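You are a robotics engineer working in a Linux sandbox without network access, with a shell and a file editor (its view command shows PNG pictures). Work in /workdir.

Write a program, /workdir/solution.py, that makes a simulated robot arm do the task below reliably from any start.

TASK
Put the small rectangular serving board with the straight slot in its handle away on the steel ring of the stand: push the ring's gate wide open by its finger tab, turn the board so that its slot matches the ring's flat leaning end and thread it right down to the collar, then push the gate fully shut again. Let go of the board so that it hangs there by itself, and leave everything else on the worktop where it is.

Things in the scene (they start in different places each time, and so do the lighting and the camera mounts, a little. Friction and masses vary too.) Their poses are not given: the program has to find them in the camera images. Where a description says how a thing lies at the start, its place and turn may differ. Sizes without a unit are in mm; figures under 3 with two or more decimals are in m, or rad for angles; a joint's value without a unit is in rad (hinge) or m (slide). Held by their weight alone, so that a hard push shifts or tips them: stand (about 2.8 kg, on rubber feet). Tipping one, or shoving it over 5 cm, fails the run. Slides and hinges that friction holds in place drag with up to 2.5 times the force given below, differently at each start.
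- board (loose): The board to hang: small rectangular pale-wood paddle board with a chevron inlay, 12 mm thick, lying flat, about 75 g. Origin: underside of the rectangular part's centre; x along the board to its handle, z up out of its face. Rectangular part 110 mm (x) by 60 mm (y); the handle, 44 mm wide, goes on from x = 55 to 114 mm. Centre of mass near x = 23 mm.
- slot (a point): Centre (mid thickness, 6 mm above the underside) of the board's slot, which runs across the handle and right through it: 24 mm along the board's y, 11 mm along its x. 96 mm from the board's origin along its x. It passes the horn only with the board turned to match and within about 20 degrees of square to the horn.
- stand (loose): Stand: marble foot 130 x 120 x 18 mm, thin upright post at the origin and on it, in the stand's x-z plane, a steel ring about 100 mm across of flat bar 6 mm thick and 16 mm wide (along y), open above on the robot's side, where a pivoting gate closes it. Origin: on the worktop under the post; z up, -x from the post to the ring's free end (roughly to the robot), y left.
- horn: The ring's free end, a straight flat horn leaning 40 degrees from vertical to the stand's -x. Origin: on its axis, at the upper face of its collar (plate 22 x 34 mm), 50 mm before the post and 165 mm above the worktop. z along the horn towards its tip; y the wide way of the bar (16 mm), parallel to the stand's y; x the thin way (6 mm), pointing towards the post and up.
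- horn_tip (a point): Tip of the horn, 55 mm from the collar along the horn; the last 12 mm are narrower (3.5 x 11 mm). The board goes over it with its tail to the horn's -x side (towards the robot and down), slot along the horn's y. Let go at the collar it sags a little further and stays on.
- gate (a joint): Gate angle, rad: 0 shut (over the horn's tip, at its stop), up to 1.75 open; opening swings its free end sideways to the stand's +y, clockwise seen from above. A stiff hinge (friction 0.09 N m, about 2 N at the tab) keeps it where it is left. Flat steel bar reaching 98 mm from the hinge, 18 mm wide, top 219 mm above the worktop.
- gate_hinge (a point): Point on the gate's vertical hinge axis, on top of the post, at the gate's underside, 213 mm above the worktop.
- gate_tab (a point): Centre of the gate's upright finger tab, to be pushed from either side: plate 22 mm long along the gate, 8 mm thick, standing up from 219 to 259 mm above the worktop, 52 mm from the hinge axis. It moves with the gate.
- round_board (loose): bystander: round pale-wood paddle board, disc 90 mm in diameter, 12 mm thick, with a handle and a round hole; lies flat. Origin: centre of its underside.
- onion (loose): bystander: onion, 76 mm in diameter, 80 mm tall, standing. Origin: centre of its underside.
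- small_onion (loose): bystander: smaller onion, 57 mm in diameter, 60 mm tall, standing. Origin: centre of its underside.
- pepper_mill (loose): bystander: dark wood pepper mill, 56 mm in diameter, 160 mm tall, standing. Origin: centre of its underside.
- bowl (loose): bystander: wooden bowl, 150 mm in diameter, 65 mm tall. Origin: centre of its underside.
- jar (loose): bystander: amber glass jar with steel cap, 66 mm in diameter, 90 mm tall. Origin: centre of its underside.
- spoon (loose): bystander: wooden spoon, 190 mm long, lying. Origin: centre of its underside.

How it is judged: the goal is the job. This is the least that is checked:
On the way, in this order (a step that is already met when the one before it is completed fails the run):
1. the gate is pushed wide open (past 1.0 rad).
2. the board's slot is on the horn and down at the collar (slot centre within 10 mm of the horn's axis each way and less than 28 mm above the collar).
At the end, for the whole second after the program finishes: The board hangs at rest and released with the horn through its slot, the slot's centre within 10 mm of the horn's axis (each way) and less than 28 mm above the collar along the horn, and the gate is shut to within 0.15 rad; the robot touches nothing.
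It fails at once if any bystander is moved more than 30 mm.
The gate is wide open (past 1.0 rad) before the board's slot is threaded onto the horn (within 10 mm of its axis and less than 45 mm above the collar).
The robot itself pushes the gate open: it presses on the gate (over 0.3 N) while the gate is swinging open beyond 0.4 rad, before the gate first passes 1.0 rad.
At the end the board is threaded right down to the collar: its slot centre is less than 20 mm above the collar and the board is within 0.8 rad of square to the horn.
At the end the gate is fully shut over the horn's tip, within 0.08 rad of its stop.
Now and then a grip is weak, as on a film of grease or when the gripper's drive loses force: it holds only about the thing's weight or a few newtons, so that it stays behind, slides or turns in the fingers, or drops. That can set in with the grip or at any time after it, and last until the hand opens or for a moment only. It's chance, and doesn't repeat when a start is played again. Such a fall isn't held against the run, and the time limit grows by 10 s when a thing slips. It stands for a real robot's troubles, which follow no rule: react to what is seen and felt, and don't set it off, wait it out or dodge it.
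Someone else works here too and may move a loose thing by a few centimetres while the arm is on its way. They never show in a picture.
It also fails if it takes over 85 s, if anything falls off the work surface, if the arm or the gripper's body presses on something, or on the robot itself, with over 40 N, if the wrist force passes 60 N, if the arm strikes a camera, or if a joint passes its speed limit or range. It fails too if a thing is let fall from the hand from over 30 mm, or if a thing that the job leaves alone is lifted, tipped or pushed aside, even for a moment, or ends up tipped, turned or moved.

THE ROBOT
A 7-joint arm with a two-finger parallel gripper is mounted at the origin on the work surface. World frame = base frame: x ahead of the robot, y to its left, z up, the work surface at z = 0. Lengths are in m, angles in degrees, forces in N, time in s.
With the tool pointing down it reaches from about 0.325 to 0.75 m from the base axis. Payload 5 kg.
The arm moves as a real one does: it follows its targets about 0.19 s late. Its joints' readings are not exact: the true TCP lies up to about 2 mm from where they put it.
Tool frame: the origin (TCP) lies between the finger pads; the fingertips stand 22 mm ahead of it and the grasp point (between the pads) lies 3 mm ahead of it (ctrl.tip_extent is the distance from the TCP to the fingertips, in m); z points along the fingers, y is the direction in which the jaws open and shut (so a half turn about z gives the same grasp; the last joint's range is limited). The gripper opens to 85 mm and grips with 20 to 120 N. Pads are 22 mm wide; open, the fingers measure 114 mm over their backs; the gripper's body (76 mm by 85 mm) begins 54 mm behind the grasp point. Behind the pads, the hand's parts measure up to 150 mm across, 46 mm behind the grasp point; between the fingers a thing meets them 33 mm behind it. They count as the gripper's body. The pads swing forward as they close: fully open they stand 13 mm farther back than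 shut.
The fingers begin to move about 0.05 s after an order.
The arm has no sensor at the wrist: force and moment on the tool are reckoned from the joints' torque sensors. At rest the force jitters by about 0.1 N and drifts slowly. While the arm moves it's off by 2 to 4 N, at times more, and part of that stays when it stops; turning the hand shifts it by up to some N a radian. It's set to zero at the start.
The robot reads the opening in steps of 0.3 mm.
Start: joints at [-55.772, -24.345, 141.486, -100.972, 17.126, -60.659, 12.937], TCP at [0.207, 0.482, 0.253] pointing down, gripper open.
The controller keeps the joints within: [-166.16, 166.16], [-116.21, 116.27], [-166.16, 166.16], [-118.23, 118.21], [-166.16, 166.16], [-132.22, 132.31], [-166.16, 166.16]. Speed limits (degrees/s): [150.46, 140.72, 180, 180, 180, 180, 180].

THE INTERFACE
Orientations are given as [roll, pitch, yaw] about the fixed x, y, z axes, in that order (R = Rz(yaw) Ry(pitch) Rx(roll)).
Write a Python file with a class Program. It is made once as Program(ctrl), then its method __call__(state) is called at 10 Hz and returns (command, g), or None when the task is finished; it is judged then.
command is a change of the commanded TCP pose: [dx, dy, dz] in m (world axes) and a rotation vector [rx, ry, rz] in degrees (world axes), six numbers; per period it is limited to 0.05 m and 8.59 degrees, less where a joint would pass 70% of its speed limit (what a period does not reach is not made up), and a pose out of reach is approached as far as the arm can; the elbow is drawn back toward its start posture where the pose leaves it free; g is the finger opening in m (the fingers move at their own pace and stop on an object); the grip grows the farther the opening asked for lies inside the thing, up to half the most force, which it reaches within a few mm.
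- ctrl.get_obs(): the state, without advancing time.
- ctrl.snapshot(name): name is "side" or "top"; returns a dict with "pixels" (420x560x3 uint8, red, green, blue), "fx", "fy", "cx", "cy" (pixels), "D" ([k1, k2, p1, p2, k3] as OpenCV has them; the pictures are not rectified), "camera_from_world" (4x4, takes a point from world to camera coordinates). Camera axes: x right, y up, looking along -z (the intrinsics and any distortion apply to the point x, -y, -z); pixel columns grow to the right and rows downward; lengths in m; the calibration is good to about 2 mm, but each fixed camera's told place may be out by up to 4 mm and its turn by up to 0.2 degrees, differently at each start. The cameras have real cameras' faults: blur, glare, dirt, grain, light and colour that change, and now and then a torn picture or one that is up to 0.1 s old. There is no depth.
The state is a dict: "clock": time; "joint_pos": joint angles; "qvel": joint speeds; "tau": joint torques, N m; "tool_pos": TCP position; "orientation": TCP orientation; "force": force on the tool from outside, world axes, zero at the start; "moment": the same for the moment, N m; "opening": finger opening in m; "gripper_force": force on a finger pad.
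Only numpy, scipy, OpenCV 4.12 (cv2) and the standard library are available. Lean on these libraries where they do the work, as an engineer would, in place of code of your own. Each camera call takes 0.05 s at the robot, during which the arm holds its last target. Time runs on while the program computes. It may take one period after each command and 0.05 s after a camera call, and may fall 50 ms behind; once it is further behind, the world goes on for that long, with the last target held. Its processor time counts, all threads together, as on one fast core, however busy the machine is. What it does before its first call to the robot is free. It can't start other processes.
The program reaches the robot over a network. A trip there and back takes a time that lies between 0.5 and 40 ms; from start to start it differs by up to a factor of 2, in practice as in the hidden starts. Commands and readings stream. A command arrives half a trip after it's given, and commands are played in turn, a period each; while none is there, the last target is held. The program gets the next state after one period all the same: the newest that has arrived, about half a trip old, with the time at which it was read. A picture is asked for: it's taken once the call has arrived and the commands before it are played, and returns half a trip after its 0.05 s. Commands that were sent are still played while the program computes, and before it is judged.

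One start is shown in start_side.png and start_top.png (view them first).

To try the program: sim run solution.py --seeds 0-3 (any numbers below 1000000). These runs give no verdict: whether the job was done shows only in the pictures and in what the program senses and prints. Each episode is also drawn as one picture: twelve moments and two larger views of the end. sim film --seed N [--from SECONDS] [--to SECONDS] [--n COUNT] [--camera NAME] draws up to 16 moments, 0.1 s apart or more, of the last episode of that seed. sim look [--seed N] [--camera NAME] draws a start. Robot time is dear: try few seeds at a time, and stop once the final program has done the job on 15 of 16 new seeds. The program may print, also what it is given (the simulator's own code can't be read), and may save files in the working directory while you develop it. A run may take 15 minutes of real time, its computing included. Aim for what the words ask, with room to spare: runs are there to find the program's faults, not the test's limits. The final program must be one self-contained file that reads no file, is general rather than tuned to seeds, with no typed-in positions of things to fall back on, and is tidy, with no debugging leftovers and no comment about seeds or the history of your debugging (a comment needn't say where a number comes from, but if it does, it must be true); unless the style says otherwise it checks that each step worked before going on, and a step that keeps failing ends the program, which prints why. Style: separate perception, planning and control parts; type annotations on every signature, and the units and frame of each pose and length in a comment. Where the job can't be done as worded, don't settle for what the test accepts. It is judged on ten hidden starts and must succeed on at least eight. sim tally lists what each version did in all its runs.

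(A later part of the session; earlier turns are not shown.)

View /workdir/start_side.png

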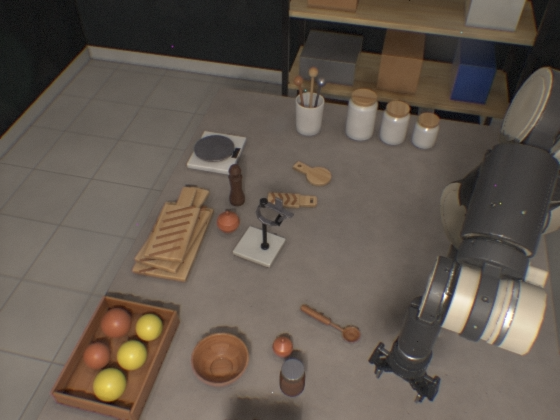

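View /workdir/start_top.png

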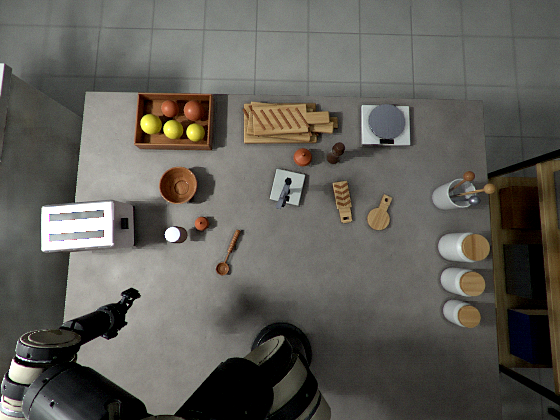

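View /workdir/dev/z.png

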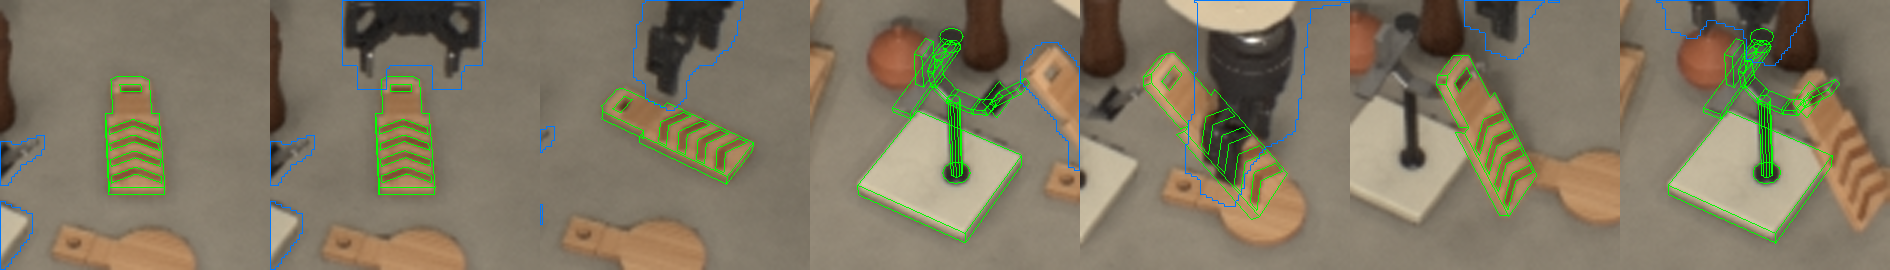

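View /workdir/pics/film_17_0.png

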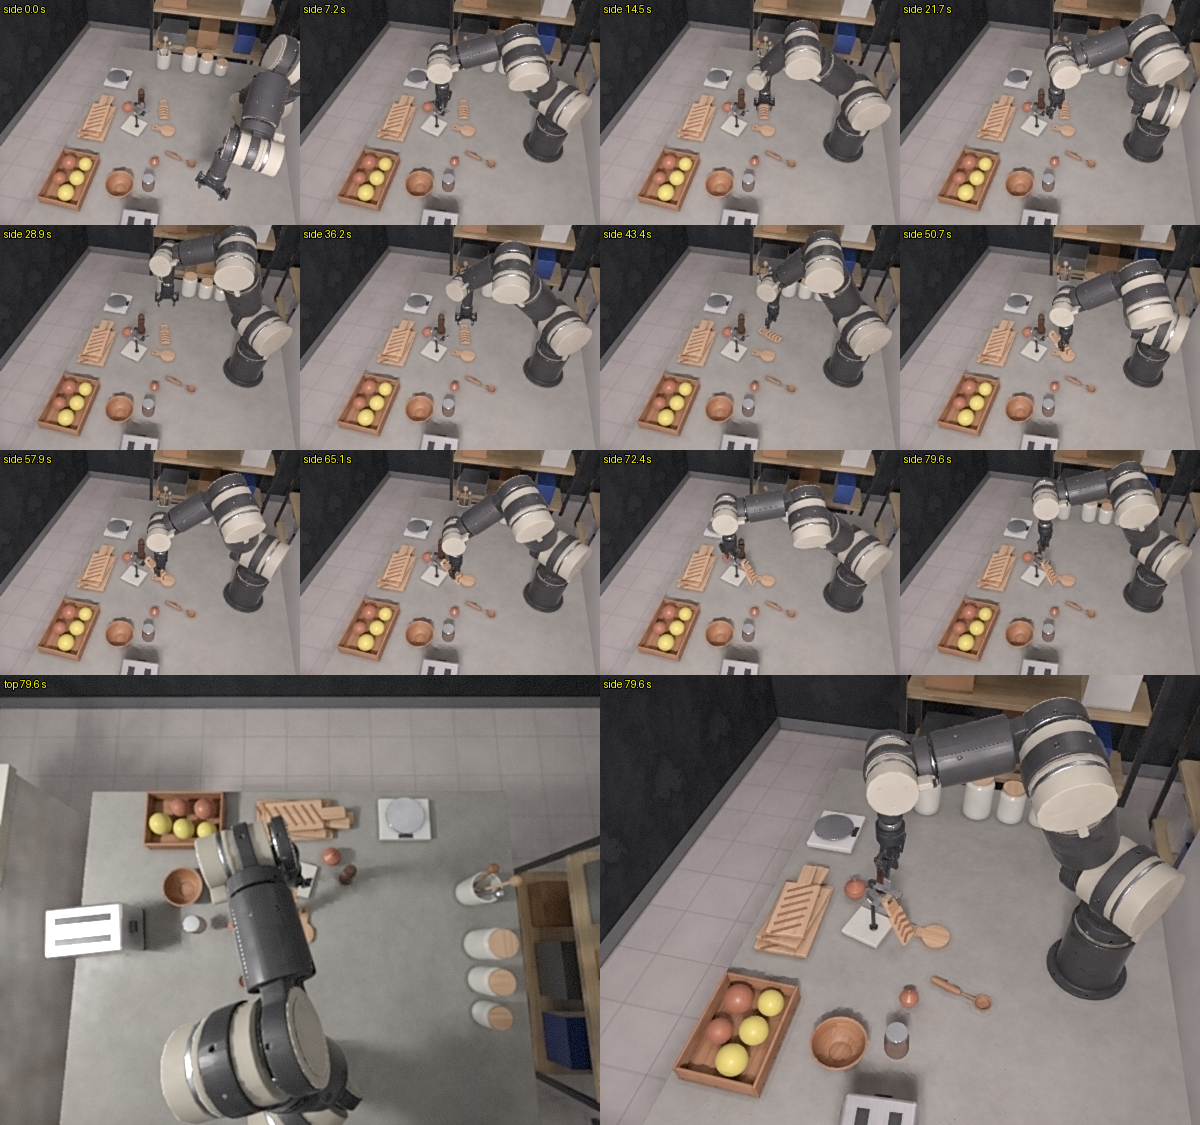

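```bash
cd /workdir/dev; cat > big.py <<'E'
import sys,pickle,cv2,numpy as np
L=pickle.load(open('/workdir/dev/runs/%s.pkl'%sys.argv[1],'rb'));t=[]
for k in sys.argv[2:]:
    n,im,uv,faces,hid=L['fits'][int(k)]
    c=(uv.min(0)+uv.max(0))/2;o=np.round(c-40).astype(int);z=im[o[1]:o[1]+80,o[0]:o[0]+80]
    z=cv2.resize(z,None,fx=8,fy=8,interpolation=cv2.INTER_CUBIC);z0=z.copy();q=np.round(((uv-o+.5)*8-.5)*16).astype('i4')
    for sp,l in faces:
        if cv2.contourArea(q[sp],True)<0:cv2.polylines(z,[q[sp]],True,(0,255,0),1,shift=4)
    t.append(np.vstack([z0,z]))
cv2.imwrite('/workdir/dev/z.png',np.hstack(t)[...,::-1])
E
python3 big.py 50885 -4 -3 -2; python3 tr.py 50885 49.9 51.2
```

View /workdir/dev/z.png

```text
50.0  [479.1  71.4 211.2] [  0.4  -2.6 -25.5] [ 3.7 -4.9 -0.7] j50.0 o56.7 g63.7
50.1  [479.3  69.9 200.7] [  0.1  -1.1 -16.6] [ 4.1 -4.7 -1.3] j50.0 o56.7 g63.7
50.2  [479.3  68.6 192.6] [ 0.1  0.2 -8.5] [ 3.4 -5.  -2. ] j50.0 o56.7 g63.7
50.3  [479.4  68.1 187.7] [ 0.1  0.7 -3.6] [ 4.  -4.9 -0.5] j50.0 o56.7 g63.7
50.4  [479.5  68.4 185.7] [-0.   0.4 -1.6] [ 5.  -5.2 -0.3] j50.0 o56.7 g63.7
50.5  [479.6  69.1 185.2] [-0.2 -0.3 -1.1] [ 3.9 -5.1 -1.2] j50.0 o56.7 g63.7
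50.6 thread [ 0.2  3.5 84.8] [-0.5 -0.8 -2.1] [ 2.7 -3.8 -4.8] j50.0 o56.7 g63.7
51.2 thread [-0.2  3.2 84.3] [ 0.1 -0.9 -4.6] [ 2.6 -4.6 -4. ] j50.0 o56.7 g63.7
```

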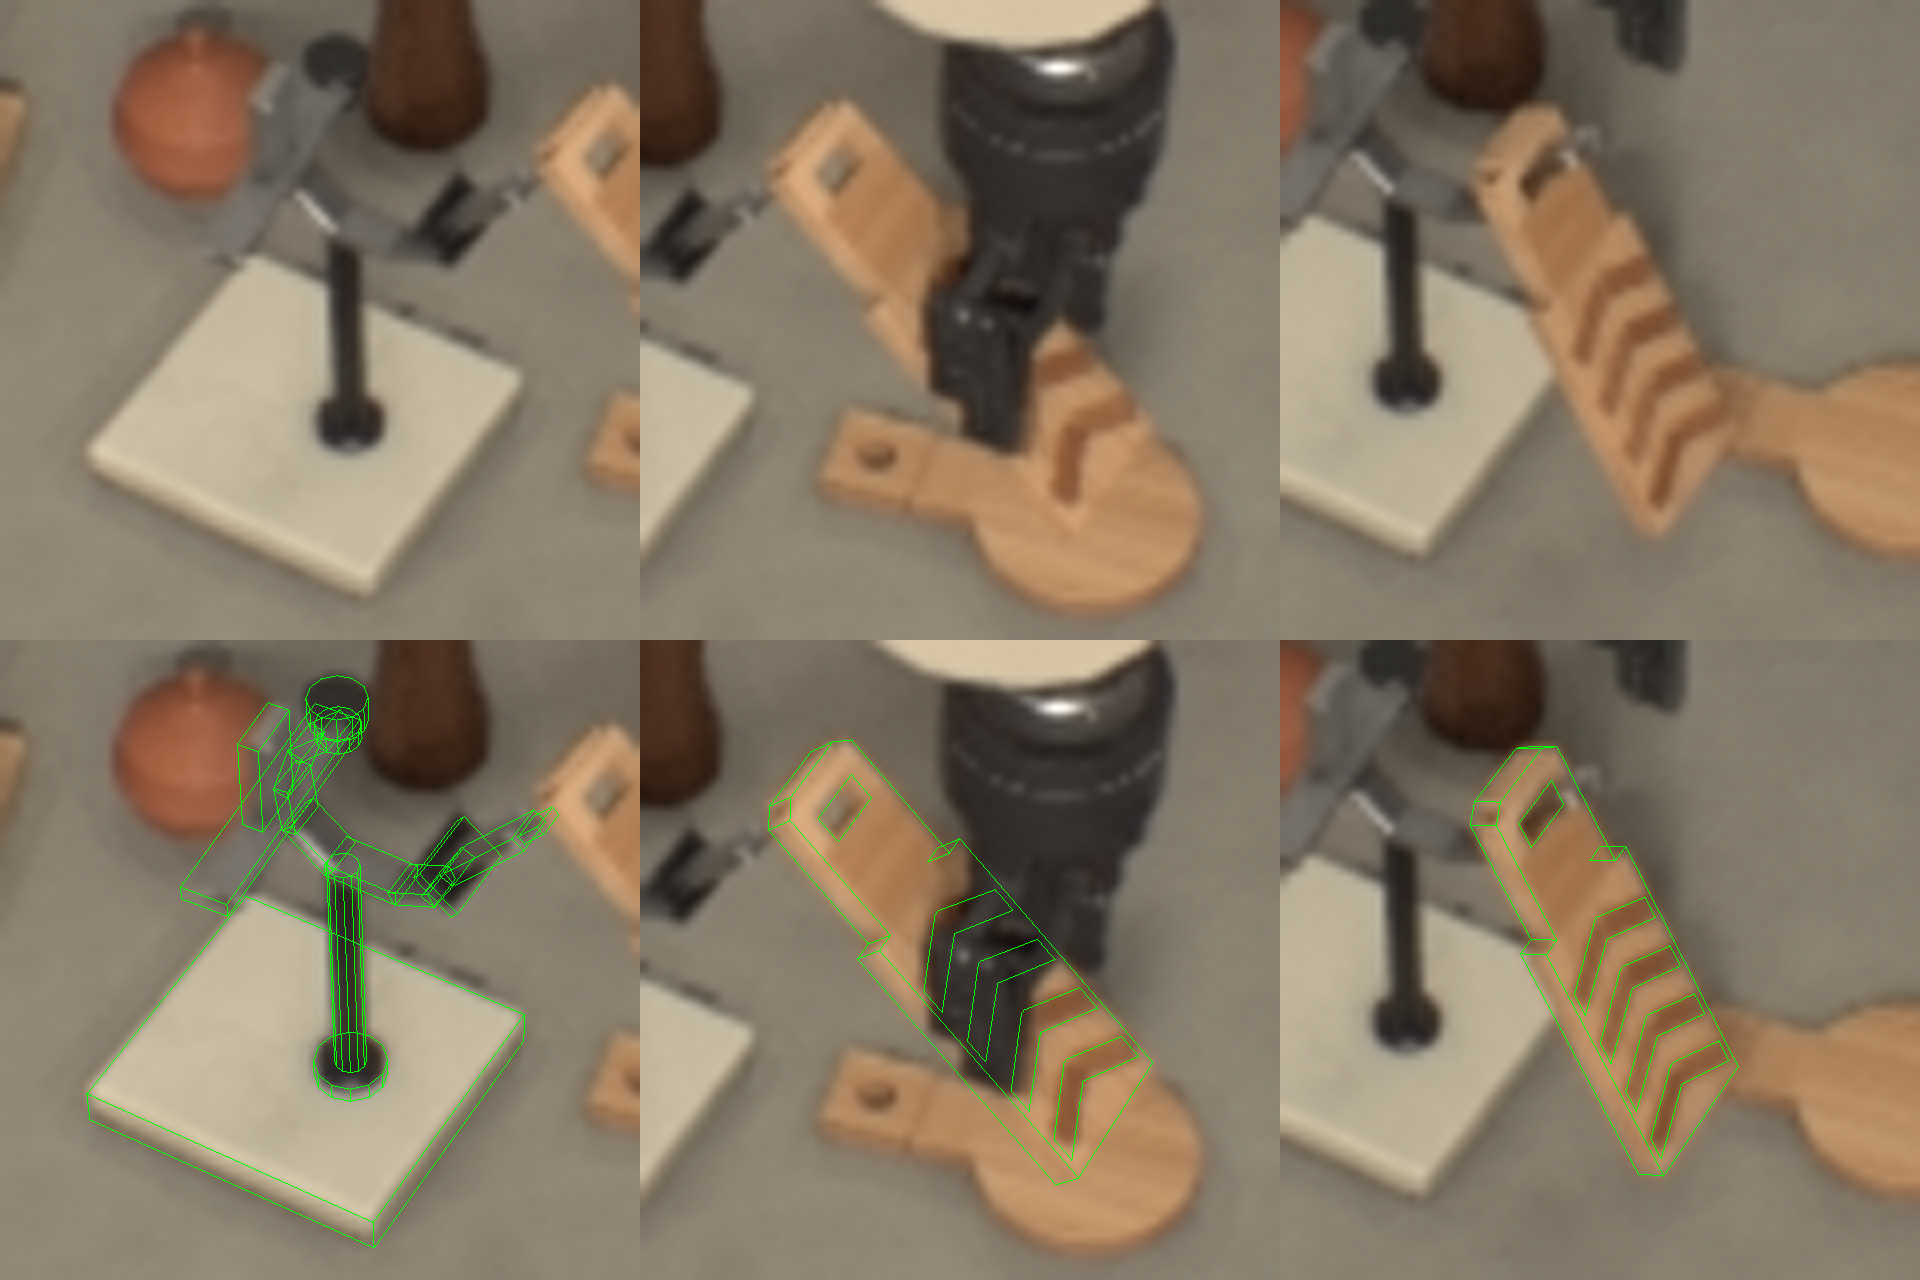

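```bash
cd /workdir; PYTHONPATH=dev python3 - <<'E'
from ed import *
rep("LIGHT_JAWS = 0.0585","LIGHT_JAWS = 0.0593")
rep("for arm.jaws in (self.LIGHT_JAWS, 0.0595, 0.060,","for arm.jaws in (self.LIGHT_JAWS, 0.0597, 0.060,")
between("        tool = self.board @ grip.tool()\n        yield from arm.move((pose(z=0.045)","    def set_down",'''        tool = self.board @ grip.tool()
        yield from arm.move((pose(z=0.045) @ tool, arm.CARRY))
        yield from arm.move((tool, arm.NEAR * 0.7))
        # The pads swing forward as they squeeze, so the firm grip waits until the board is off the worktop.
        for arm.jaws in (0.068, 0.062, 0.060, self.LIGHT_JAWS):
            yield from arm.wait(1)
        for rise in (0.001, 0.002, 0.002, 0.002):
            yield from arm.step(pose(z=rise) @ tool)
        arm.jaws = self.FIRM_JAWS
        yield from arm.wait(3)
        arm.carrying = arm.holds_board() and arm.grips_firmly()
        if not arm.carrying:
            print("The grip does not hold.")
            arm.jaws = self.APPROACH_JAWS
            yield from arm.wait(2)
        return arm.carrying

''')
rep('''    def step(self''','''    def grips_firmly(self) -> bool:
        return self.state["gripper_force"] > 30

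    def step(self''')
rep("abs(self.state[\"opening\"] - BOARD_WIDTH) < 0.005","abs(self.state[\"opening\"] - BOARD_WIDTH) < 0.006")
save()
E
cat > dev/diag.py <<'E'

def _diag(self,stand,in_board,plan):
    arm=self.arm;_L.setdefault('thread',[]).append((len(_L['log']),stand,in_board));_stack.append('thread');print('   stand corr',(stand-self.stand)[:3,3]*1e3)
    off=np.zeros(2);hand=lambda h:on_horn(stand,h,plan.tilt(h),off)@in_board;A=(stand@HORN)[:3,:3]
    def see(t):
        yield from arm.wait(3);b=arm.tool@inv(plan.grip.tool());print(t);self.eyes.find_raised_board(self.eyes.look(),b@plan.grip.pivot(),b,np.radians([-8,-4,0,4]),[self.hand_part()])
    yield from see('again')
    off[:]=(-.011,0);yield from arm.move((hand(.062),.05));yield from see('62')
    for h in np.arange(.062,.046,-.0005):yield from arm.step(hand(h))
    yield from see('pressed');yield from arm.move((hand(.066),.05));yield from see('back')
    off[:]=0;yield from arm.move((hand(.066),.05))
    _stack.pop();self.update_stand(self.eyes.look(),(self.eyes.board,arm.tool@inv(plan.grip.tool())));stand,in_board,_=self.measure_grip(self.eyes.look(),plan.grip)
    return (yield from _thread(self,stand,in_board,plan))
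Job.thread=_diag
E
dev/go 10 dev/diag.py; python3 dev/tr.py 45182 0 99 | grep -E "thread|grasp" | awk 'NR>25'
```

```text
seed 10: ran (69.23 s, 3.1 s of it while the program computed)
  peaks (forces smoothed over 0.04 s; joint_speed as a share of its limit): {'wrist_N': 12.97, 'joint_speed': 0.56}
  printed:
      0.0       find_stand [622.  147.9 -11.8]
      0.0       find_board [ 502.7 -298.1   44.9] 0.8
      0.0       find_board [ 500.9 -290.4   45.3] 0.85
      4.3       find_stand [622.8 144.  -11.3]
      1.9   5.6 straddle_tab  [-114  -36  140  -86   24  -67   33]
      5.6   8.6 swing_gate 1.296104199718684 [-122  -53  135  -61   35  -78  123]
    plan [40.  0.  0.] 0.01
     12.5       find_board [ 501.7 -294.8   45.3] 0.83
      9.4  12.5 hover_over_board  [-165  -44  154  -93   24  -49  -66]
     12.5  16.7 grasp True [-153  -75  150  -76    7  -67  -41]
    The board slipped out of the fingers.
     20.3       find_stand [621.8 148.4 -10.7]
     20.3       find_board [ 470.7 -272.2   28.2] 0.77
     20.3       find_board [ 468.1 -264.2   28.7] 0.84
     17.2  20.3 survey_again  [-53 -22 132 -94  16 -72  10]
    plan [40.  0.  0.] 0.01
     24.8       find_board [ 470.  -269.8   29.6] 0.82
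     20.3  24.8 hover_over_board  [-160  -41  150 -100   28  -46  -52]
     24.8  29.0 grasp True [-156  -75  150  -72   14  -75  -32]
     32.4       find_stand [623.7 142.7 -11.4]
     32.4       find_raised_board [-2.3  2.8 -2.6] -2.6
       stand corr [ 0.6 -2.9  0.4]
    again
     33.2       find_raised_board [-2.2  2.7 -2.5] -2.7
    62
     34.9       find_raised_board [-2.4  3.  -2.7] -3.6
    pressed
     38.6       find_raised_board [-1.7  3.4 -2.9] -10.5
    back
     40.1       find_raised_board [-2.4  3.5 -3.1] -3.9
     41.1       find_stand [623.5 143.1 -11.1]
     41.1       find_raised_board [-2.5  3.2 -2.9] -3.6
       stand corr [ 0.5 -3.4  0.5]
     41.1  55.1 thread True [-114  -40  151 -103   29  -47   32]
     57.9       find_raised_board [-4.  -7.4  5. ] -21.9
     55.1  57.9 release  [-107  -23  140  -90   18  -75   42]
     60.5       find_stand [620.  142.2  -7.6]
     57.9  61.7 straddle_tab  [-121  -47  143  -66   27  -75  119]
     61.7  64.7 swing_gate 1.530965545680374 [-125  -29  160  -88   11  -64   39]
     57.9  67.9 shut_gate  [-117  -29  147  -82   16  -74   36]
    Done: the board hangs at the collar and the gate is shut.
    log 45182
seed 10 drawn, picture: /workdir/pics/film_18_10.png
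1 run
15.2 grasp [ 502.9 -292.8   31.6] [ 1.   0.3 -8.7] [-1.5 -0.3  1.3] j78.0 o78.1 g0.0
15.3 grasp [ 503.1 -292.8   27.1] [ 0.9  0.2 -4.2] [-0.7  0.4  2. ] j78.0 o78.1 g0.0
15.4 grasp [ 503.5 -292.6   24.8] [ 0.4  0.  -1.9] [-1.5 -0.4  0.5] j78.0 o78.1 g0.0
15.5 grasp [ 504.  -292.4   23.9] [ 0.  -0.2 -1. ] [-0.7 -0.4  0.3] j78.0 o78.1 g0.0
15.6 grasp [ 504.1 -292.3   23.6] [-0.1 -0.2 -0.7] [-1.2 -0.8  0.9] j68.0 o78.1 g0.0
15.7 grasp [ 504.2 -292.3   23.4] [-0.2 -0.3 -0.5] [-1.1 -0.3  0.1] j62.0 o74.7 g0.0
15.8 grasp [ 504.2 -292.3   23.4] [-0.2 -0.3 -0.5] [-0.5 -1.   0.7] j60.0 o64.6 g0.2
15.9 grasp [ 504.2 -292.3   23.3] [-0.3 -0.3 -0.4] [-0.7 -0.3  2.1] j59.3 o60.2 g1.5
16.0 grasp [ 504.4 -292.4   23.4] [-0.4 -0.2  0.5] [-2.1  2.9 11.6] j59.3 o59.5 g10.9
16.1 grasp [ 504.5 -292.4   23.4] [-0.5 -0.2  1.5] [-3.8  0.4  8.1] j59.3 o59.5 g11.3
16.2 grasp [ 504.7 -292.4   23.5] [-0.7 -0.2  1.4] [-2.8 -1.2  2.3] j59.3 o59.5 g11.1
16.3 grasp [ 505.  -292.2   23.8] [-1.  -0.4  1.1] [-1.  -0.4 -0.5] j59.3 o59.5 g11.1
16.4 grasp [ 504.8 -292.1   24.6] [-0.8 -0.5  0.3] [-0.3 -0.4 -0.5] j50.0 o59.5 g11.1
16.5 grasp [ 504.7 -292.1   25.1] [-0.7 -0.4 -0.2] [-0.3  0.5 -1. ] j50.0 o57.0 g66.7
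16.6 grasp [ 504.4 -292.2   25.1] [-0.4 -0.4 -0.2] [-0.4  0.1 -0.8] j50.0 o56.7 g63.4
24.8 grasp [ 488.9 -259.1  122.2] [ 0.3  0.5 -4.6] [-0.7  0.8  1.2] j78.0 o78.1 g0.0
25.1 grasp [ 491.1 -257.7  122.3] [-3.6 -1.9 -9.6] [-0.6  0.3  0.5] j78.0 o78.1 g0.0
25.2 grasp [ 490.1 -257.7  121.3] [ -5.   -3.3 -15.9] [-0.5  0.5 -0.6] j78.0 o78.1 g0.0
25.3 grasp [ 489.5 -259.   119.7] [ -7.5  -4.  -24.1] [ 0.  -0.5  0.8] j78.0 o78.1 g0.0
25.4 grasp [ 488.5 -259.6  115.1] [ -9.8  -5.2 -29.3] [-0.4  0.3  1.2] j78.0 o78.1 g0.0
25.5 grasp [ 486.9 -259.7  107.6] [-10.9  -6.7 -30. ] [ 0.1 -0.3  1.7] j78.0 o78.1 g0.0
25.6 grasp [ 484.6 -260.3   97.5] [-10.5  -7.2 -25.5] [-0.9  0.4  1.2] j78.0 o78.1 g0.0
25.7 grasp [ 480.6 -261.8   85.6] [ -7.6  -6.2 -16.9] [0.1 2.2 0.6] j78.0 o78.1 g0.0
25.8 grasp [ 475.9 -264.7   75.2] [-3.1 -3.5 -7.3] [-0.3  1.   0.6] j78.0 o78.1 g0.0
25.9 grasp [ 472.4 -266.9   68. ] [ 0.4 -1.3 -0.1] [ 0.6  0.8 -0.1] j78.0 o78.1 g0.0
26.0 grasp [ 470.5 -268.    64.1] [ 2.3 -0.3  3.8] [0.1 1.  1.2] j78.0 o78.1 g0.0
26.1 grasp [ 470.4 -268.3   64.4] [2.3 0.1 3.5] [-1.2  0.7  0.1] j78.0 o78.1 g0.0
26.2 grasp [ 472.5 -267.8   67.7] [ 0.2 -0.4  0.2] [-0.1 -0.3  0.2] j78.0 o78.1 g0.0
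26.3 grasp [ 474.8 -267.2   70.7] [-2.  -1.1 -2.8] [-0.8 -0.6  0. ] j78.0 o78.1 g0.0
26.4 grasp [ 475.2 -267.    71.2] [-2.4 -1.2 -3.3] [-0.6  0.3 -0.7] j78.0 o78.1 g0.0
26.5 grasp [ 474.1 -267.3   69.9] [-1.4 -0.9 -2. ] [-1.3  0.2  0.7] j78.0 o78.1 g0.0
26.6 grasp [ 473.  -267.8   68.5] [-0.2 -0.4 -0.6] [0.4 0.5 1.1] j78.0 o78.1 g0.0
26.7 grasp [ 472.5 -268.    67.9] [ 0.3 -0.2 -2.1] [0.1 0.9 0.1] j78.0 o78.1 g0.0
26.8 grasp [ 472.5 -268.1   67.8] [ 0.3 -0.1 -6.2] [-0.2  0.8 -0.1] j78.0 o78.1 g0.0
26.9 grasp [ 472.5 -268.    67.5] [  0.3  -0.2 -12.2] [-1.   1.3  0.3] j78.0 o78.1 g0.0
27.0 grasp [ 473.  -267.7   65.8] [ -0.3  -0.5 -18.9] [-1.1  0.3  1.4] j78.0 o78.1 g0.0
27.1 grasp [ 473.5 -267.6   61.8] [ -0.8  -0.6 -23.3] [-1.4 -0.1  2.2] j78.0 o78.1 g0.0
27.2 grasp [ 473.4 -267.9   55.3] [ -0.7  -0.3 -23.8] [-0.3  0.5  2. ] j78.0 o78.1 g0.0
27.3 grasp [ 472.9 -268.3   47. ] [ -0.1   0.1 -20.5] [-0.9  1.1  1.4] j78.0 o78.1 g0.0
27.4 grasp [ 472.1 -268.5   38.5] [  0.7   0.2 -14.9] [-0.9 -1.   1.4] j78.0 o78.1 g0.0
27.5 grasp [ 471.8 -268.6   31.7] [ 1.   0.3 -8.8] [-0.1  1.1  1.2] j78.0 o78.1 g0.0
27.6 grasp [ 471.9 -268.5   27.2] [ 0.8  0.3 -4.3] [-0.9  0.1  0.7] j78.0 o78.1 g0.0
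27.7 grasp [ 472.4 -268.2   24.8] [ 0.4  0.  -1.9] [-1.2  0.1  1. ] j78.0 o78.1 g0.0
27.8 grasp [ 472.8 -267.9   23.9] [-0.  -0.3 -1. ] [ 0.  -0.4  1.8] j78.0 o78.1 g0.0
27.9 grasp [ 472.9 -267.6   23.5] [-0.1 -0.6 -0.6] [ 0.  -0.5  1.5] j68.0 o78.1 g0.0
28.0 grasp [ 472.9 -267.7   23.3] [-0.1 -0.6 -0.4] [-0.1 -0.   1.3] j62.0 o74.7 g0.0
28.1 grasp [ 472.9 -267.8   23.2] [-0.1 -0.4 -0.3] [-0.   0.   1.2] j60.0 o64.6 g0.1
28.2 grasp [ 472.8 -267.9   23.2] [-0.1 -0.3 -0.3] [0.8 1.5 5.5] j59.3 o60.2 g3.3
28.3 grasp [ 472.9 -268.    23.3] [-0.2 -0.3  0.6] [ 0.9  3.4 10.7] j59.3 o59.5 g12.5
28.4 grasp [ 473.  -268.    23.4] [-0.2 -0.3  1.5] [-1.9  1.2  7.2] j59.3 o59.5 g12.8
28.5 grasp [ 473.1 -268.    23.4] [-0.3 -0.3  1.5] [-0.4  0.8  1.8] j59.3 o59.5 g12.6
28.6 grasp [ 473.5 -267.9   23.8] [-0.7 -0.4  1.1] [0.1 1.1 0.9] j59.3 o59.5 g12.6
28.7 grasp [ 473.8 -267.8   24.6] [-1.  -0.4  0.3] [-0.9  1.1 -0.4] j50.0 o59.5 g12.6
28.8 grasp [ 473.6 -267.8   25. ] [-0.8 -0.4 -0.1] [-1.4  1.  -1. ] j50.0 o57.3 g65.5
28.9 grasp [ 473.3 -267.9   25.1] [-0.5 -0.4 -0.2] [-1.   0.6 -1.4] j50.0 o56.7 g63.2
32.4 thread [ 6.7  2.8 86.2] [-0.6 -0.6 -0.7] [0.  0.2 0. ] j50.0 o56.7 g63.4
33.0 thread [ 6.3  2.5 85.7] [-0.2 -0.2 -0.2] [0.  0.6 1.2] j50.0 o56.7 g63.4
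33.1 thread [ 6.3  2.5 85.7] [-0.2 -0.2 -0.2] [-0.   0.6  1.2] j50.0 o56.7 g63.4
33.2 thread [ 6.3  2.5 85.7] [-1.  -0.3 -1.2] [-0.2  0.6  1.2] j50.0 o56.7 g63.4
33.6 thread [ 6.3  2.5 85.7] [-2.6 -0.4 -3. ] [-0.2  0.5  1.3] j50.0 o56.7 g63.4
33.7 thread [ 5.8  2.5 85.4] [-4.6 -0.6 -5.7] [ 0.6  1.1 -0.4] j50.0 o56.7 g63.4
33.8 thread [ 4.5  2.2 84.3] [-6.5 -0.7 -8.7] [ 1.   0.7 -0.8] j50.0 o56.7 g63.4
33.9 thread [ 2.9  2.3 81.9] [ -8.2  -1.1 -10.5] [ 1.3  0.5 -0.1] j50.0 o56.7 g63.4
34.0 thread [ 0.6  2.  78.4] [ -8.5  -1.1 -10.4] [1.7 0.3 0.5] j50.0 o56.7 g63.4
34.1 thread [-2.4  1.2 73.9] [-7.3 -0.6 -8.7] [0.7 0.7 0.2] j50.0 o56.7 g63.4
34.2 thread [-5.3  0.1 69.5] [-5.4  0.2 -6. ] [ 0.5  1.3 -0.7] j50.0 o56.7 g63.4
34.3 thread [-7.6 -0.6 65.9] [-3.2  0.7 -3.1] [ 1.1  0.4 -1. ] j50.0 o56.7 g63.4
34.4 thread [-9.3 -0.7 63.7] [-1.6  0.7 -1.3] [ 1.1  1.8 -1. ] j50.0 o56.7 g63.4
34.5 thread [-10.2  -0.3  62.7] [-0.8  0.3 -0.5] [ 0.7 -1.  -0.7] j50.0 o56.7 g63.4
34.6 thread [-10.6   0.2  62.6] [-0.4 -0.2 -0.5] [ 0.4  0.3 -1.3] j50.0 o56.7 g63.4
34.7 thread [-10.7   0.6  62.6] [-0.2 -0.6 -0.5] [ 0.2  0.2 -0.9] j50.0 o56.7 g63.4
34.8 thread [-10.9   0.7  62.6] [-0.1 -0.7 -0.5] [ 0.5  0.3 -1. ] j50.0 o56.7 g63.4
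34.9 thread [-10.9   0.6  62.5] [-0.1 -0.6 -0.5] [ 0.6  0.5 -0.8] j50.0 o56.7 g63.4
35.2 thread [-10.8   0.2  62.3] [-0.2 -0.3 -0.7] [ 0.7  0.4 -0.1] j50.0 o56.7 g63.4
35.3 thread [-10.8   0.2  62.3] [-0.1 -0.3 -1.2] [ 0.6  0.4 -0. ] j50.0 o56.7 g63.4
35.4 thread [-10.8   0.3  62.1] [-0.2 -0.3 -1.6] [0.2 0.2 0.6] j50.0 o56.7 g63.4
35.5 thread [-10.8   0.4  61.8] [-0.2 -0.4 -1.7] [1.  1.  0.3] j50.0 o56.7 g63.4
35.6 thread [-10.8   0.2  61.2] [-0.1 -0.3 -1.7] [ 1.2  0.8 -0.5] j50.0 o56.7 g63.4
35.7 thread [-10.8   0.1  60.7] [-0.1 -0.2 -1.6] [ 1.   1.2 -0.6] j50.0 o56.7 g63.4
35.8 thread [-10.8   0.1  60.2] [-0.1 -0.1 -1.6] [0.8 1.4 0.1] j50.0 o56.7 g63.4
35.9 thread [-10.8   0.2  59.7] [-0.1 -0.2 -1.7] [0.5 1.2 0.7] j50.0 o56.7 g63.4
36.0 thread [-10.8   0.2  59.3] [-0.1 -0.2 -1.7] [0.5 1.2 0.2] j50.0 o56.7 g63.4
36.1 thread [-10.8   0.2  58.8] [-0.1 -0.2 -1.7] [1.1 1.4 1.1] j50.0 o56.7 g63.4
36.2 thread [-10.8   0.2  58.3] [-0.1 -0.2 -1.7] [0.6 1.4 1. ] j50.0 o56.7 g63.4
36.3 thread [-10.8   0.2  57.8] [-0.1 -0.2 -1.7] [0.8 0.9 2. ] j50.0 o56.7 g63.4
36.4 thread [-10.9   0.2  57.3] [-0.1 -0.2 -1.7] [ 0.9 -0.   1.6] j50.0 o56.7 g63.4
36.5 thread [-10.9   0.2  56.8] [-0.1 -0.2 -1.7] [ 0.  -0.1  1.8] j50.0 o56.7 g63.4
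36.6 thread [-10.8   0.2  56.3] [-0.1 -0.2 -1.7] [-0.2  0.7  1.9] j50.0 o56.7 g63.4
36.7 thread [-10.8   0.2  55.8] [-0.1 -0.2 -1.7] [0.5 0.7 1.4] j50.0 o56.7 g63.4
36.8 thread [-10.8   0.2  55.3] [-0.1 -0.2 -1.7] [0.9 1.  1.5] j50.0 o56.7 g63.4
36.9 thread [-10.8   0.2  54.8] [-0.1 -0.2 -1.7] [0.9 0.8 2. ] j50.0 o56.7 g63.4
37.0 thread [-10.8   0.2  54.3] [-0.1 -0.2 -1.7] [1.  0.9 2.2] j50.0 o56.7 g63.4
37.1 thread [-10.8   0.2  53.8] [-0.1 -0.2 -1.7] [0.5 1.1 1.7] j50.0 o56.7 g63.4
37.2 thread [-10.8   0.2  53.3] [-0.1 -0.2 -1.7] [0.3 1.5 2.1] j50.0 o56.7 g63.4
37.3 thread [-10.8   0.2  52.8] [-0.1 -0.2 -1.7] [-0.1  1.9  1.8] j50.0 o56.7 g63.4
37.4 thread [-10.8   0.2  52.3] [-0.1 -0.2 -1.7] [-0.3  1.8  1.4] j50.0 o56.7 g63.4
37.5 thread [-10.8   0.2  51.8] [-0.1 -0.2 -1.7] [-0.3  1.5  1.3] j50.0 o56.7 g63.4
37.6 thread [-10.8   0.2  51.3] [-0.1 -0.2 -1.7] [-0.6  0.8  1.5] j50.0 o56.7 g63.4
37.7 thread [-10.8   0.2  50.8] [-0.1 -0.2 -1.7] [-1.4  1.8  0.9] j50.0 o56.7 g63.4
37.8 thread [-10.8   0.2  50.3] [-0.1 -0.2 -1.7] [-1.2  1.8  2. ] j50.0 o56.7 g63.4
37.9 thread [-10.8   0.2  49.8] [-0.1 -0.2 -1.7] [-0.8  2.2  1.2] j50.0 o56.7 g63.4
38.0 thread [-10.8   0.2  49.3] [-0.1 -0.2 -1.7] [-1.7  1.8  1.1] j50.0 o56.7 g63.4
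38.1 thread [-10.8   0.2  48.8] [-0.1 -0.2 -1.7] [-2.   1.7  1.3] j50.0 o56.7 g63.4
38.2 thread [-10.8   0.2  48.3] [-0.1 -0.2 -1.7] [-0.7  1.1  0.9] j50.0 o56.7 g63.4
38.3 thread [-10.8   0.2  47.8] [-0.1 -0.2 -1.2] [-1.9  1.3  1.7] j50.0 o56.7 g63.4
38.4 thread [-10.8   0.2  47.3] [-0.1 -0.2 -0.7] [-1.3  0.9  1.4] j50.0 o56.7 g63.4
38.5 thread [-10.9   0.2  46.9] [-0.1 -0.2 -0.3] [-1.5  1.2  1.7] j50.0 o56.7 g63.4
38.6 thread [-10.9   0.2  46.8] [-0.1 -0.2  1. ] [-0.7  0.8  1.6] j50.0 o56.7 g63.4
38.9 thread [-11.    0.3  46.7] [ 0.1 -0.3  3.6] [-0.6  0.9  0.7] j50.0 o56.7 g63.4
39.0 thread [-10.8   0.3  46.8] [-0.2 -0.3  7.3] [-0.5  0.8  0.7] j50.0 o56.7 g63.4
39.1 thread [-10.4   0.2  47.8] [-0.6 -0.3 11.2] [-0.7  1.1  1.6] j50.0 o56.7 g63.3
39.2 thread [-10.4  -0.3  50.5] [-0.6  0.2 12.1] [-0.8  1.4  0. ] j50.0 o56.7 g63.3
39.3 thread [-10.4  -0.1  54.6] [-0.5 -0.  10.4] [-0.8  1.5 -0.1] j50.0 o56.7 g63.3
39.4 thread [-10.6   0.8  59.1] [-0.4 -0.8  7. ] [-0.3  2.2 -1.8] j50.0 o56.7 g63.3
39.5 thread [-10.6   1.5  62.8] [-0.3 -1.5  3.3] [ 0.3  0.7 -1.9] j50.0 o56.7 g63.4
39.6 thread [-10.8   1.5  65.1] [-0.2 -1.5  1. ] [-0.5  0.6 -1. ] j50.0 o56.7 g63.4
39.7 thread [-10.8   1.   65.9] [-0.2 -1.   0.1] [-1.   0.4 -1.8] j50.0 o56.7 g63.4
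39.8 thread [-10.8   0.4  66. ] [-0.2 -0.4  0. ] [-0.3  1.5 -1.5] j50.0 o56.7 g63.4
39.9 thread [-10.8   0.1  66.1] [-0.2 -0.1 -0. ] [-0.2  1.5 -1.3] j50.0 o56.7 g63.4
40.0 thread [-10.8  -0.   66.1] [-0.2 -0.  -0. ] [-0.9  1.4 -1.7] j50.0 o56.7 g63.4
40.1 thread [-10.7  -0.1  66.1] [ 1.   0.1 -0. ] [-0.2  1.6 -2.1] j50.0 o56.7 g63.4
40.4 thread [-10.9   0.1  66.2] [ 3.6 -0.1 -0.1] [-0.3  1.5 -2.2] j50.0 o56.7 g63.4
40.5 thread [-11.   -0.2  66.3] [ 6.4  0.2 -0.3] [ 0.2  0.8 -2. ] j50.0 o56.7 g63.4
40.6 thread [-9.9  0.4 66.6] [ 8.1 -0.3 -0.6] [-0.6  2.1 -0.9] j50.0 o56.7 g63.4
40.7 thread [-7.4  0.8 66.5] [ 7.2 -0.7 -0.5] [-0.7  1.3  0.1] j50.0 o56.7 g63.4
40.8 thread [-4.5  0.4 66.4] [ 4.5 -0.4 -0.3] [-1.2  1.8 -0.7] j50.0 o56.7 g63.4
40.9 thread [-2.  -0.1 66.2] [ 2.   0.  -0.1] [-0.6  0.8 -1.3] j50.0 o56.7 g63.4
41.0 thread [-0.6 -0.3 66.1] [0.6 0.2 0. ] [-0.1  1.3 -0.7] j50.0 o56.7 g63.4
41.1 thread [-0.1  0.6 67.8] [ 0.2 -0.2 -1.5] [-0.8  0.8 -0.8] j50.0 o56.7 g63.4
41.9 thread [ 0.2  1.  68. ] [-0.  -0.9 -3.2] [-1.   0.2 -1.3] j50.0 o56.7 g63.4
42.0 thread [ 0.2  1.4 67.7] [-0.  -1.6 -4.5] [-1.2 -0.2 -1.6] j50.0 o56.7 g63.4
42.1 thread [ 0.2  1.6 66.3] [-0.  -1.9 -5. ] [-0.4  0.1 -1.4] j50.0 o56.7 g63.4
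42.2 thread [ 0.3  0.8 64.2] [-0.1 -1.  -3.3] [ 0.6  1.4 -0.2] j50.0 o56.7 g63.4
42.3 thread [ 0.3 -0.1 62. ] [-0.2 -0.1 -1.5] [-0.3  1.  -0.4] j50.0 o56.7 g63.4
42.4 thread [ 0.2 -0.7 60.4] [-0.2  0.5 -0.2] [ 0.1  1.4 -0.4] j50.0 o56.7 g63.4
42.5 thread [ 0.2 -0.8 59.9] [-0.2  0.7  0.2] [0.9 1.9 0.2] j50.0 o56.7 g63.4
42.6 thread [ 0.  -0.2 60.1] [-0.   0.2 -0.1] [-0.1  1.5  0.2] j50.0 o56.7 g63.3
42.7 thread [-0.2  0.3 60.5] [ 0.2 -0.2 -0.5] [-0.9  0.   0.4] j50.0 o56.7 g63.4
42.8 thread [-0.2  0.7 60.7] [ 0.2 -0.6 -1.7] [-0.2  0.2 -0.4] j50.0 o56.7 g63.4
42.9 thread [ 0.1  0.8 60.5] [-0.1 -0.7 -2.5] [ 0.6  0.2 -0.1] j50.0 o56.7 g63.4
43.0 thread [ 0.1  0.6 60.2] [-0.1 -0.6 -3.1] [1.3 0.8 0.6] j50.0 o56.7 g63.4
43.1 thread [ 0.   0.4 59.4] [-0.  -0.4 -3.4] [ 1.1  1.2 -0.2] j50.0 o56.7 g63.3
43.2 thread [ 0.2  0.4 58.4] [-0.2 -0.4 -3.4] [ 0.5  1.2 -1. ] j50.0 o56.7 g63.3
43.3 thread [ 0.2  0.3 57.4] [-0.2 -0.3 -3.3] [ 0.8  2.  -0.7] j50.0 o56.7 g63.3
43.4 thread [ 0.2  0.2 56.3] [-0.2 -0.2 -3.2] [-0.5  2.3  0.2] j50.0 o56.7 g63.2
43.5 thread [ 0.1  0.2 55.2] [-0.1 -0.2 -3.2] [0.5 1.5 0.2] j50.0 o56.7 g63.2
43.6 thread [ 0.1  0.2 54.2] [-0.1 -0.2 -3.2] [-0.   2.4 -0.5] j50.0 o56.7 g63.2
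43.7 thread [ 0.2  0.2 53.3] [-0.1 -0.2 -3.2] [ 0.8  2.7 -1.4] j50.0 o56.7 g63.2
43.8 thread [ 0.2  0.2 52.3] [-0.2 -0.2 -3.2] [ 0.9  2.7 -0.8] j50.0 o56.7 g63.2
43.9 thread [ 0.2  0.2 51.3] [-0.2 -0.2 -3.2] [ 0.2  2.3 -0.8] j50.0 o56.7 g63.2
44.0 thread [ 0.2  0.2 50.3] [-0.2 -0.2 -3.2] [0.7 2.  0.3] j50.0 o56.7 g63.2
44.1 thread [ 0.2  0.2 49.3] [-0.1 -0.2 -3.2] [0.4 2.4 0.9] j50.0 o56.7 g63.2
44.2 thread [ 0.2  0.2 48.3] [-0.1 -0.2 -3.2] [0.6 1.4 1.2] j50.0 o56.7 g63.2
44.3 thread [ 0.1  0.2 47.3] [-0.1 -0.2 -3.2] [-1.1  2.6  0.4] j50.0 o56.7 g63.2
44.4 thread [ 0.1  0.2 46.3] [-0.1 -0.2 -3.2] [ 0.1  2.4 -0.4] j50.0 o56.7 g63.2
44.5 thread [ 0.1  0.2 45.3] [-0.1 -0.2 -3.2] [-1.4  1.5  0.4] j50.0 o56.7 g63.2
44.6 thread [ 0.1  0.2 44.3] [-0.1 -0.2 -3.2] [-0.4  2.6  1.4] j50.0 o56.7 g63.2
44.7 thread [ 0.2  0.2 43.3] [-0.1 -0.2 -3.2] [0.2 2.7 0.8] j50.0 o56.7 g63.3
44.8 thread [ 0.1  0.2 42.3] [-0.1 -0.2 -3.2] [0.8 2.2 0.7] j50.0 o56.7 g63.3
44.9 thread [ 0.1  0.2 41.3] [-0.1 -0.2 -3.2] [-0.2  2.4  1.3] j50.0 o56.7 g63.3
45.0 thread [ 0.1  0.2 40.3] [-0.1 -0.2 -3.2] [-0.3  3.1  1.6] j50.0 o56.7 g63.3
45.1 thread [ 0.2  0.2 39.3] [-0.1 -0.1 -4.7] [-0.   3.6  0.5] j50.0 o56.7 g63.3
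45.2 thread [ 0.2  0.2 38.3] [-0.2 -0.  -6.2] [-1.4  2.7  1.5] j50.0 o56.7 g63.3
45.3 thread [ 0.2  0.5 36.9] [-0.2 -0.3 -7.4] [0.1 1.6 1.6] j50.0 o56.7 g63.5
45.4 thread [ 0.2  0.6 34.8] [-0.2 -0.4 -7.7] [1.4 0.3 2.3] j50.0 o56.7 g63.6
45.5 thread [ 0.2  0.4 32.2] [-0.2 -0.2 -7.6] [0.1 1.3 2.4] j50.0 o56.7 g63.6
45.6 thread [ 0.3  0.3 29.5] [-0.3 -0.1 -7.4] [1.6 2.1 3.4] j50.0 o56.7 g63.7
45.7 thread [ 0.5  0.3 27. ] [-0.5 -0.1 -3.9] [4.6 1.5 4.3] j50.0 o56.7 g63.9
45.8 thread [ 0.8  0.3 24.6] [-0.7 -0.1  0.6] [8.2 2.3 5.6] j50.0 o56.7 g64.2
45.9 thread [ 0.9 -0.1 22.9] [-0.9  0.2  4.6] [9.5 2.4 6.1] j50.0 o56.7 g64.1
46.0 thread [ 1.1 -0.1 22.9] [-1.   0.3  6.8] [6.4 3.2 6.1] j50.0 o56.7 g63.9
46.1 thread [ 1.2 -0.2 24.2] [-1.1  0.4  6.8] [3.2 4.3 3.9] j50.0 o56.7 g63.5
46.2 thread [ 1.  -0.  26.4] [-0.9  0.1  4.8] [2.2 0.8 2.1] j50.0 o56.7 g63.4
46.3 thread [ 0.5  0.5 28.9] [-0.5 -0.4  2.2] [ 2.9 -0.   2. ] j50.0 o56.7 g63.7
46.4 thread [ 0.4  0.9 30.6] [-0.4 -0.8  0.5] [0.2 0.5 0.5] j50.0 o56.7 g63.6
46.5 thread [ 0.6  0.7 31.2] [-0.6 -0.5 -0.1] [-1.   1.4  0.1] j50.0 o56.7 g63.5
46.6 thread [ 0.1  0.7 31.3] [-0.1 -0.5 -0.3] [2.2 1.3 0.7] j50.0 o56.7 g63.7
46.7 thread [-0.1  0.8 31.3] [ 0.1 -0.5 -0.2] [4.9 1.4 0.9] j50.0 o56.7 g63.8
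46.8 thread [-0.1  0.7 31.2] [ 1.1 -0.4 -0.1] [4.  2.2 0.9] j50.0 o56.7 g63.7
46.9 thread [ 0.   0.6 31.3] [ 2.  -0.3 -0.2] [3.2 2.5 0.6] j50.0 o56.7 g63.6
47.0 thread [ 0.2  0.3 31.3] [ 2.8 -0.1 -0.3] [1.  2.5 0.2] j50.0 o56.7 g63.5
47.1 thread [ 0.8  0.1 31.2] [-3.   0.1 -0.2] [-1.7  2.9  0.5] j50.0 o56.7 g63.3
47.2 thread [ 1.8  0.1 31.2] [-4.   0.  -0.2] [-1.3  2.6  1.7] j50.0 o56.7 g63.4
47.3 thread [ 1.4  0.1 31.1] [-3.6 -0.  -0. ] [-0.1  2.9  2.1] j50.0 o56.7 g63.5
47.4 thread [-0.3 -0.  30.9] [-2.   0.1  0.2] [7.2 2.4 3.1] j50.0 o56.7 g63.7
47.5 thread [-0.6  0.3 31. ] [-1.6 -0.2  0.2] [9.9 1.6 3.4] j50.0 o56.7 g64.0
47.6 thread [-0.8  0.4 31.1] [-1.4 -0.3  0.1] [10.2  1.   4.1] j50.0 o56.7 g64.1
47.7 thread [-1.1  0.6 31.2] [-2.1 -0.5 -0. ] [10.5 -0.1  3.9] j50.0 o56.7 g64.2
47.8 thread [-1.3  0.8 31.3] [-2.9 -0.6 -0.1] [10.3 -1.   4.1] j50.0 o56.7 g64.3
47.9 thread [-1.6  0.8 31.3] [-3.6 -0.6 -0.1] [ 9.7 -0.   3.5] j50.0 o56.7 g64.3
48.0 thread [-2.3  0.7 31.2] [-3.9 -0.5 -0. ] [9.8 0.2 3. ] j50.0 o56.7 g64.2
48.1 thread [-3.1  0.5 31.1] [-4.1 -0.4  0.1] [9.6 0.1 1.8] j50.0 o56.7 g64.1
48.2 thread [-3.9  0.3 31. ] [-4.3 -0.2  0.2] [11.   3.1  4.4] j50.0 o56.7 g64.0
48.3 thread [-4.8  0.2 31. ] [-4.4 -0.1  0.2] [11.   2.9  4.6] j50.0 o56.7 g64.0
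48.4 thread [-5.8  0.2 31. ] [ 3.  -0.1  0.2] [10.   2.3  4.9] j50.0 o56.7 g64.0
48.5 thread [-6.8  0.3 31. ] [ 4.  -0.2  0.2] [9.8 2.1 3.3] j50.0 o56.7 g64.0
48.6 thread [-6.1  0.6 31.2] [ 3.3 -0.3  0.1] [9.2 0.1 2.3] j50.0 o56.7 g64.2
48.7 thread [-3.8  0.8 31.2] [ 1.3 -0.5  0. ] [10.3 -0.1  2.9] j50.0 o56.7 g64.3
48.8 thread [-2.4  0.3 31. ] [-0.1 -0.2  0.3] [8.5 1.5 2.6] j50.0 o56.7 g64.0
48.9 thread [-2.   0.3 31. ] [-0.5 -0.2  0.3] [9.1 1.6 2.4] j50.0 o56.7 g64.0
49.0 thread [-1.9  0.4 31.1] [-0.6 -0.3  0.2] [8.6 1.5 2.9] j50.0 o56.7 g64.1
49.1 thread [-1.8  0.4 31.1] [-0.7 -0.3  0.2] [8.5 1.2 2.9] j50.0 o56.7 g64.0
49.2 thread [-1.8  0.4 31.1] [-0.6 -0.2  0.1] [8.6 0.8 3.5] j50.0 o56.7 g64.0
49.3 thread [-1.9  0.4 31.2] [-0.6  0.8  0. ] [8.8 1.2 3.3] j50.0 o56.7 g64.0
49.4 thread [-1.9  0.4 31.2] [-0.6  1.8 -0. ] [9.3 1.2 3.2] j50.0 o56.7 g64.0
49.5 thread [-1.9  0.6 31.2] [-0.5  2.6 -0.1] [ 9.  -0.3  3.2] j50.0 o56.7 g64.2
49.6 thread [-1.8  1.1 31.2] [-0.7 -5.1  0. ] [ 9.7 -3.1  2.4] j50.0 o56.7 g64.5
49.7 thread [-1.7  1.9 31.2] [-0.8 -5.9  0.1] [10.4 -2.6  3.2] j50.0 o56.7 g64.5
49.8 thread [-1.9  1.2 31.2] [-0.6 -5.   0.1] [9.4 3.4 3.1] j50.0 o56.7 g63.8
49.9 thread [-1.8 -0.9 31.2] [-0.7 -2.9  0.1] [8.7 8.8 1.8] j50.0 o56.7 g63.2
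50.0 thread [-1.2 -1.4 31.4] [-1.2 -2.4 -0.1] [ 8.8 10.7  1.7] j50.0 o56.7 g63.0
50.1 thread [-1.1 -1.5 31.5] [-1.3 -2.3 -0.2] [ 8.6 10.   1.5] j50.0 o56.7 g63.0
50.2 thread [-1.3 -1.6 31.5] [-1.2 -3.2 -0.2] [ 8.4 10.   1.4] j50.0 o56.7 g63.1
50.3 thread [-1.4 -1.7 31.4] [-1.1 -4.1 -0.1] [ 9.  10.1  1.9] j50.0 o56.7 g63.0
50.4 thread [-1.5 -2.  31.3] [-1.  -4.7 -0.1] [ 9.4 10.6  2.4] j50.0 o56.7 g63.0
50.5 thread [-1.5 -2.8 31.3] [-1.  -4.9 -0.1] [10.2 12.2  4. ] j50.0 o56.7 g63.0
50.6 thread [-1.5 -3.7 31.4] [-1.  -5.  -0.1] [10.1 11.   3.6] j50.0 o56.7 g63.0
50.7 thread [-1.4 -4.7 31.4] [-1.  -5.1 -0.1] [9.3 9.7 2.4] j50.0 o56.7 g63.0
50.8 thread [-1.5 -5.6 31.4] [-1.  -5.2 -0.2] [ 8.3 10.   3.4] j50.0 o56.7 g62.9
50.9 thread [-1.6 -6.6 31.5] [-0.9 -5.2 -0.2] [ 7.  10.5  3. ] j50.0 o56.7 g62.8
51.0 thread [-1.7 -7.5 31.5] [-0.8 -5.2 -0.2] [ 6.5 10.3  2.6] j50.0 o56.7 g62.8
51.1 thread [-1.8 -8.6 31.5] [-0.7 -5.2 -0.3] [ 5.1 10.8  3. ] j50.0 o56.7 g62.8
51.2 thread [-1.8 -9.5 31.5] [-0.7 -5.2 -0.3] [ 5.4 10.5  3.1] j50.0 o56.7 g62.8
51.3 thread [ -1.8 -10.5  31.5] [-0.7  5.1 -0.3] [ 6.  10.8  3.9] j50.0 o56.7 g62.8
51.4 thread [ -1.8 -11.5  31.5] [-0.7  6.  -0.3] [ 7.5 11.6  4.3] j50.0 o56.7 g62.7
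51.5 thread [ -1.5 -10.4  31.5] [-1.   4.8 -0.3] [ 1.6 10.3  2.1] j50.0 o56.7 g62.6
51.6 thread [-1.6 -7.6 31.5] [-0.9  2.8 -0.3] [3.9 1.1 2.8] j50.0 o56.7 g63.7
51.7 thread [-1.9 -6.9 31.1] [-0.6  2.   0.1] [ 7.  -1.3  4.1] j50.0 o56.7 g64.2
51.8 thread [-1.9 -6.5 30.9] [-0.6  1.6  0.3] [ 6.7 -2.4  3.9] j50.0 o56.7 g64.4
51.9 thread [-1.9 -6.  30.9] [-0.6  1.1  0.2] [ 7.6 -2.1  3.6] j50.0 o56.7 g64.3
52.0 thread [-1.9 -5.7 30.9] [-0.6  0.8  0.2] [ 9.  -2.6  4.1] j50.0 o56.7 g64.4
52.1 thread [-2.  -5.5 30.9] [-0.5  0.7  0.2] [10.5 -3.1  3.4] j50.0 o56.7 g64.5
52.2 thread [-2.1 -5.4 31. ] [-0.4  0.6  0.2] [10.9 -3.3  3.1] j50.0 o56.7 g64.5
52.3 thread [-2.1 -5.2 31.1] [-0.4  0.4  0.1] [11.4 -3.7  3.1] j50.0 o56.7 g64.6
52.4 thread [-2.2 -5.1 31.2] [-0.3  0.3 -0. ] [11.4 -3.9  3.2] j50.0 o56.7 g64.5
52.5 thread [-2.2 -5.1 31.2] [-0.3  0.3 -0. ] [11.4 -4.   3. ] j50.0 o56.7 g64.5
52.6 thread [-2.2 -5.1 31.2] [-0.3  0.4 -0.1] [11.4 -3.6  3.3] j50.0 o56.7 g64.5
52.7 thread [-2.2 -5.1 31.2] [-0.3  0.4 -0.1] [11.7 -3.5  3.4] j50.0 o56.7 g64.5
52.8 thread [-2.2 -5.1 31.2] [-0.3  0.4 -2.6] [11.4 -3.3  3.4] j50.0 o56.7 g64.5
52.9 thread [-2.3 -5.1 31.2] [-0.2  0.4 -5.1] [11.8 -3.   3.4] j50.0 o56.7 g64.6
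53.0 thread [-2.1 -4.8 30.8] [-0.4  0.  -7.2] [11.3 -3.4  3.2] j50.0 o56.7 g64.6
53.1 thread [-1.7 -4.2 29.2] [-0.8 -0.5 -8. ] [9.5 0.9 1.7] j50.0 o56.7 g63.9
53.2 thread [-1.6 -4.4 26.8] [-0.9  0.1 -8. ] [10.7  1.5  2.9] j50.0 o56.7 g64.0
53.3 thread [-1.6 -4.6 24.1] [-0.9  0.6 -7.9] [9.9 0.8 3.5] j50.0 o56.7 g64.0
53.4 thread [-1.7 -4.6 21.5] [-0.8  1.1 -7.8] [10.7  2.1  5.2] j50.0 o56.7 g64.1
53.5 thread [-1.7 -4.4 19.1] [-1.   1.3 -7.9] [6.5 1.5 3.3] j50.0 o56.7 g63.5
53.6 thread [-1.6 -4.  16.5] [-1.2  1.2 -7.8] [9.7 0.2 2.5] j50.0 o56.7 g63.8
53.7 thread [-1.7 -3.8 14. ] [-1.1  1.2 -7.8] [10.2 -0.1  1.5] j50.0 o56.7 g63.8
53.8 thread [-1.8 -3.4 11.5] [-1.   1.1 -6.3] [ 9.9 -0.6  1.3] j50.0 o56.7 g64.0
53.9 thread [-1.8 -3.1  9. ] [-0.9  0.9 -4.8] [10.5 -0.5  3.1] j50.0 o56.7 g64.0
54.0 thread [-1.9 -3.1  6.9] [-0.8  1.1 -3.6] [10.9  0.6  2.2] j50.0 o56.7 g64.0
54.1 thread [-2.1 -3.   5.4] [-0.7  1.2 -3.2] [11.8 -0.2  1.5] j50.0 o56.7 g63.8
54.2 thread [-2.1 -2.6  4.4] [-0.7  1.  -3.3] [11.1  0.   1.6] j50.0 o56.7 g64.0
54.3 thread [-2.1 -2.2  3.5] [-0.7  0.8 -3.4] [10.7  0.7  2.6] j50.0 o56.7 g64.0
54.4 thread [-2.1 -1.9  2.6] [-0.7  0.7 -3.4] [11.  -1.2  2.8] j50.0 o56.7 g64.1
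54.5 thread [-2.  -1.6  1.6] [-0.7  0.4 -3.4] [10.1 -1.4  2.8] j50.0 o56.7 g64.0
54.6 thread [-2.  -1.4  0.5] [-0.7  0.3 -3.4] [10.6 -1.4  3.2] j50.0 o56.7 g64.0
54.7 thread [-2.1 -1.3 -0.5] [-0.7  0.2 -3.4] [10.  -1.   3.3] j50.0 o56.7 g64.1
54.8 thread [-2.  -1.1 -1.5] [-0.7  0.3 -3.4] [11.2  0.6  3.2] j50.0 o56.7 g64.0
54.9 thread [-2.  -1.1 -2.4] [-0.8  0.5 -3.4] [12.4 -0.   2.9] j50.0 o56.7 g64.1
55.0 thread [-2.  -0.9 -3.4] [-0.8  0.4  1.2] [12.3 -1.9  3.9] j50.0 o56.7 g64.1
```

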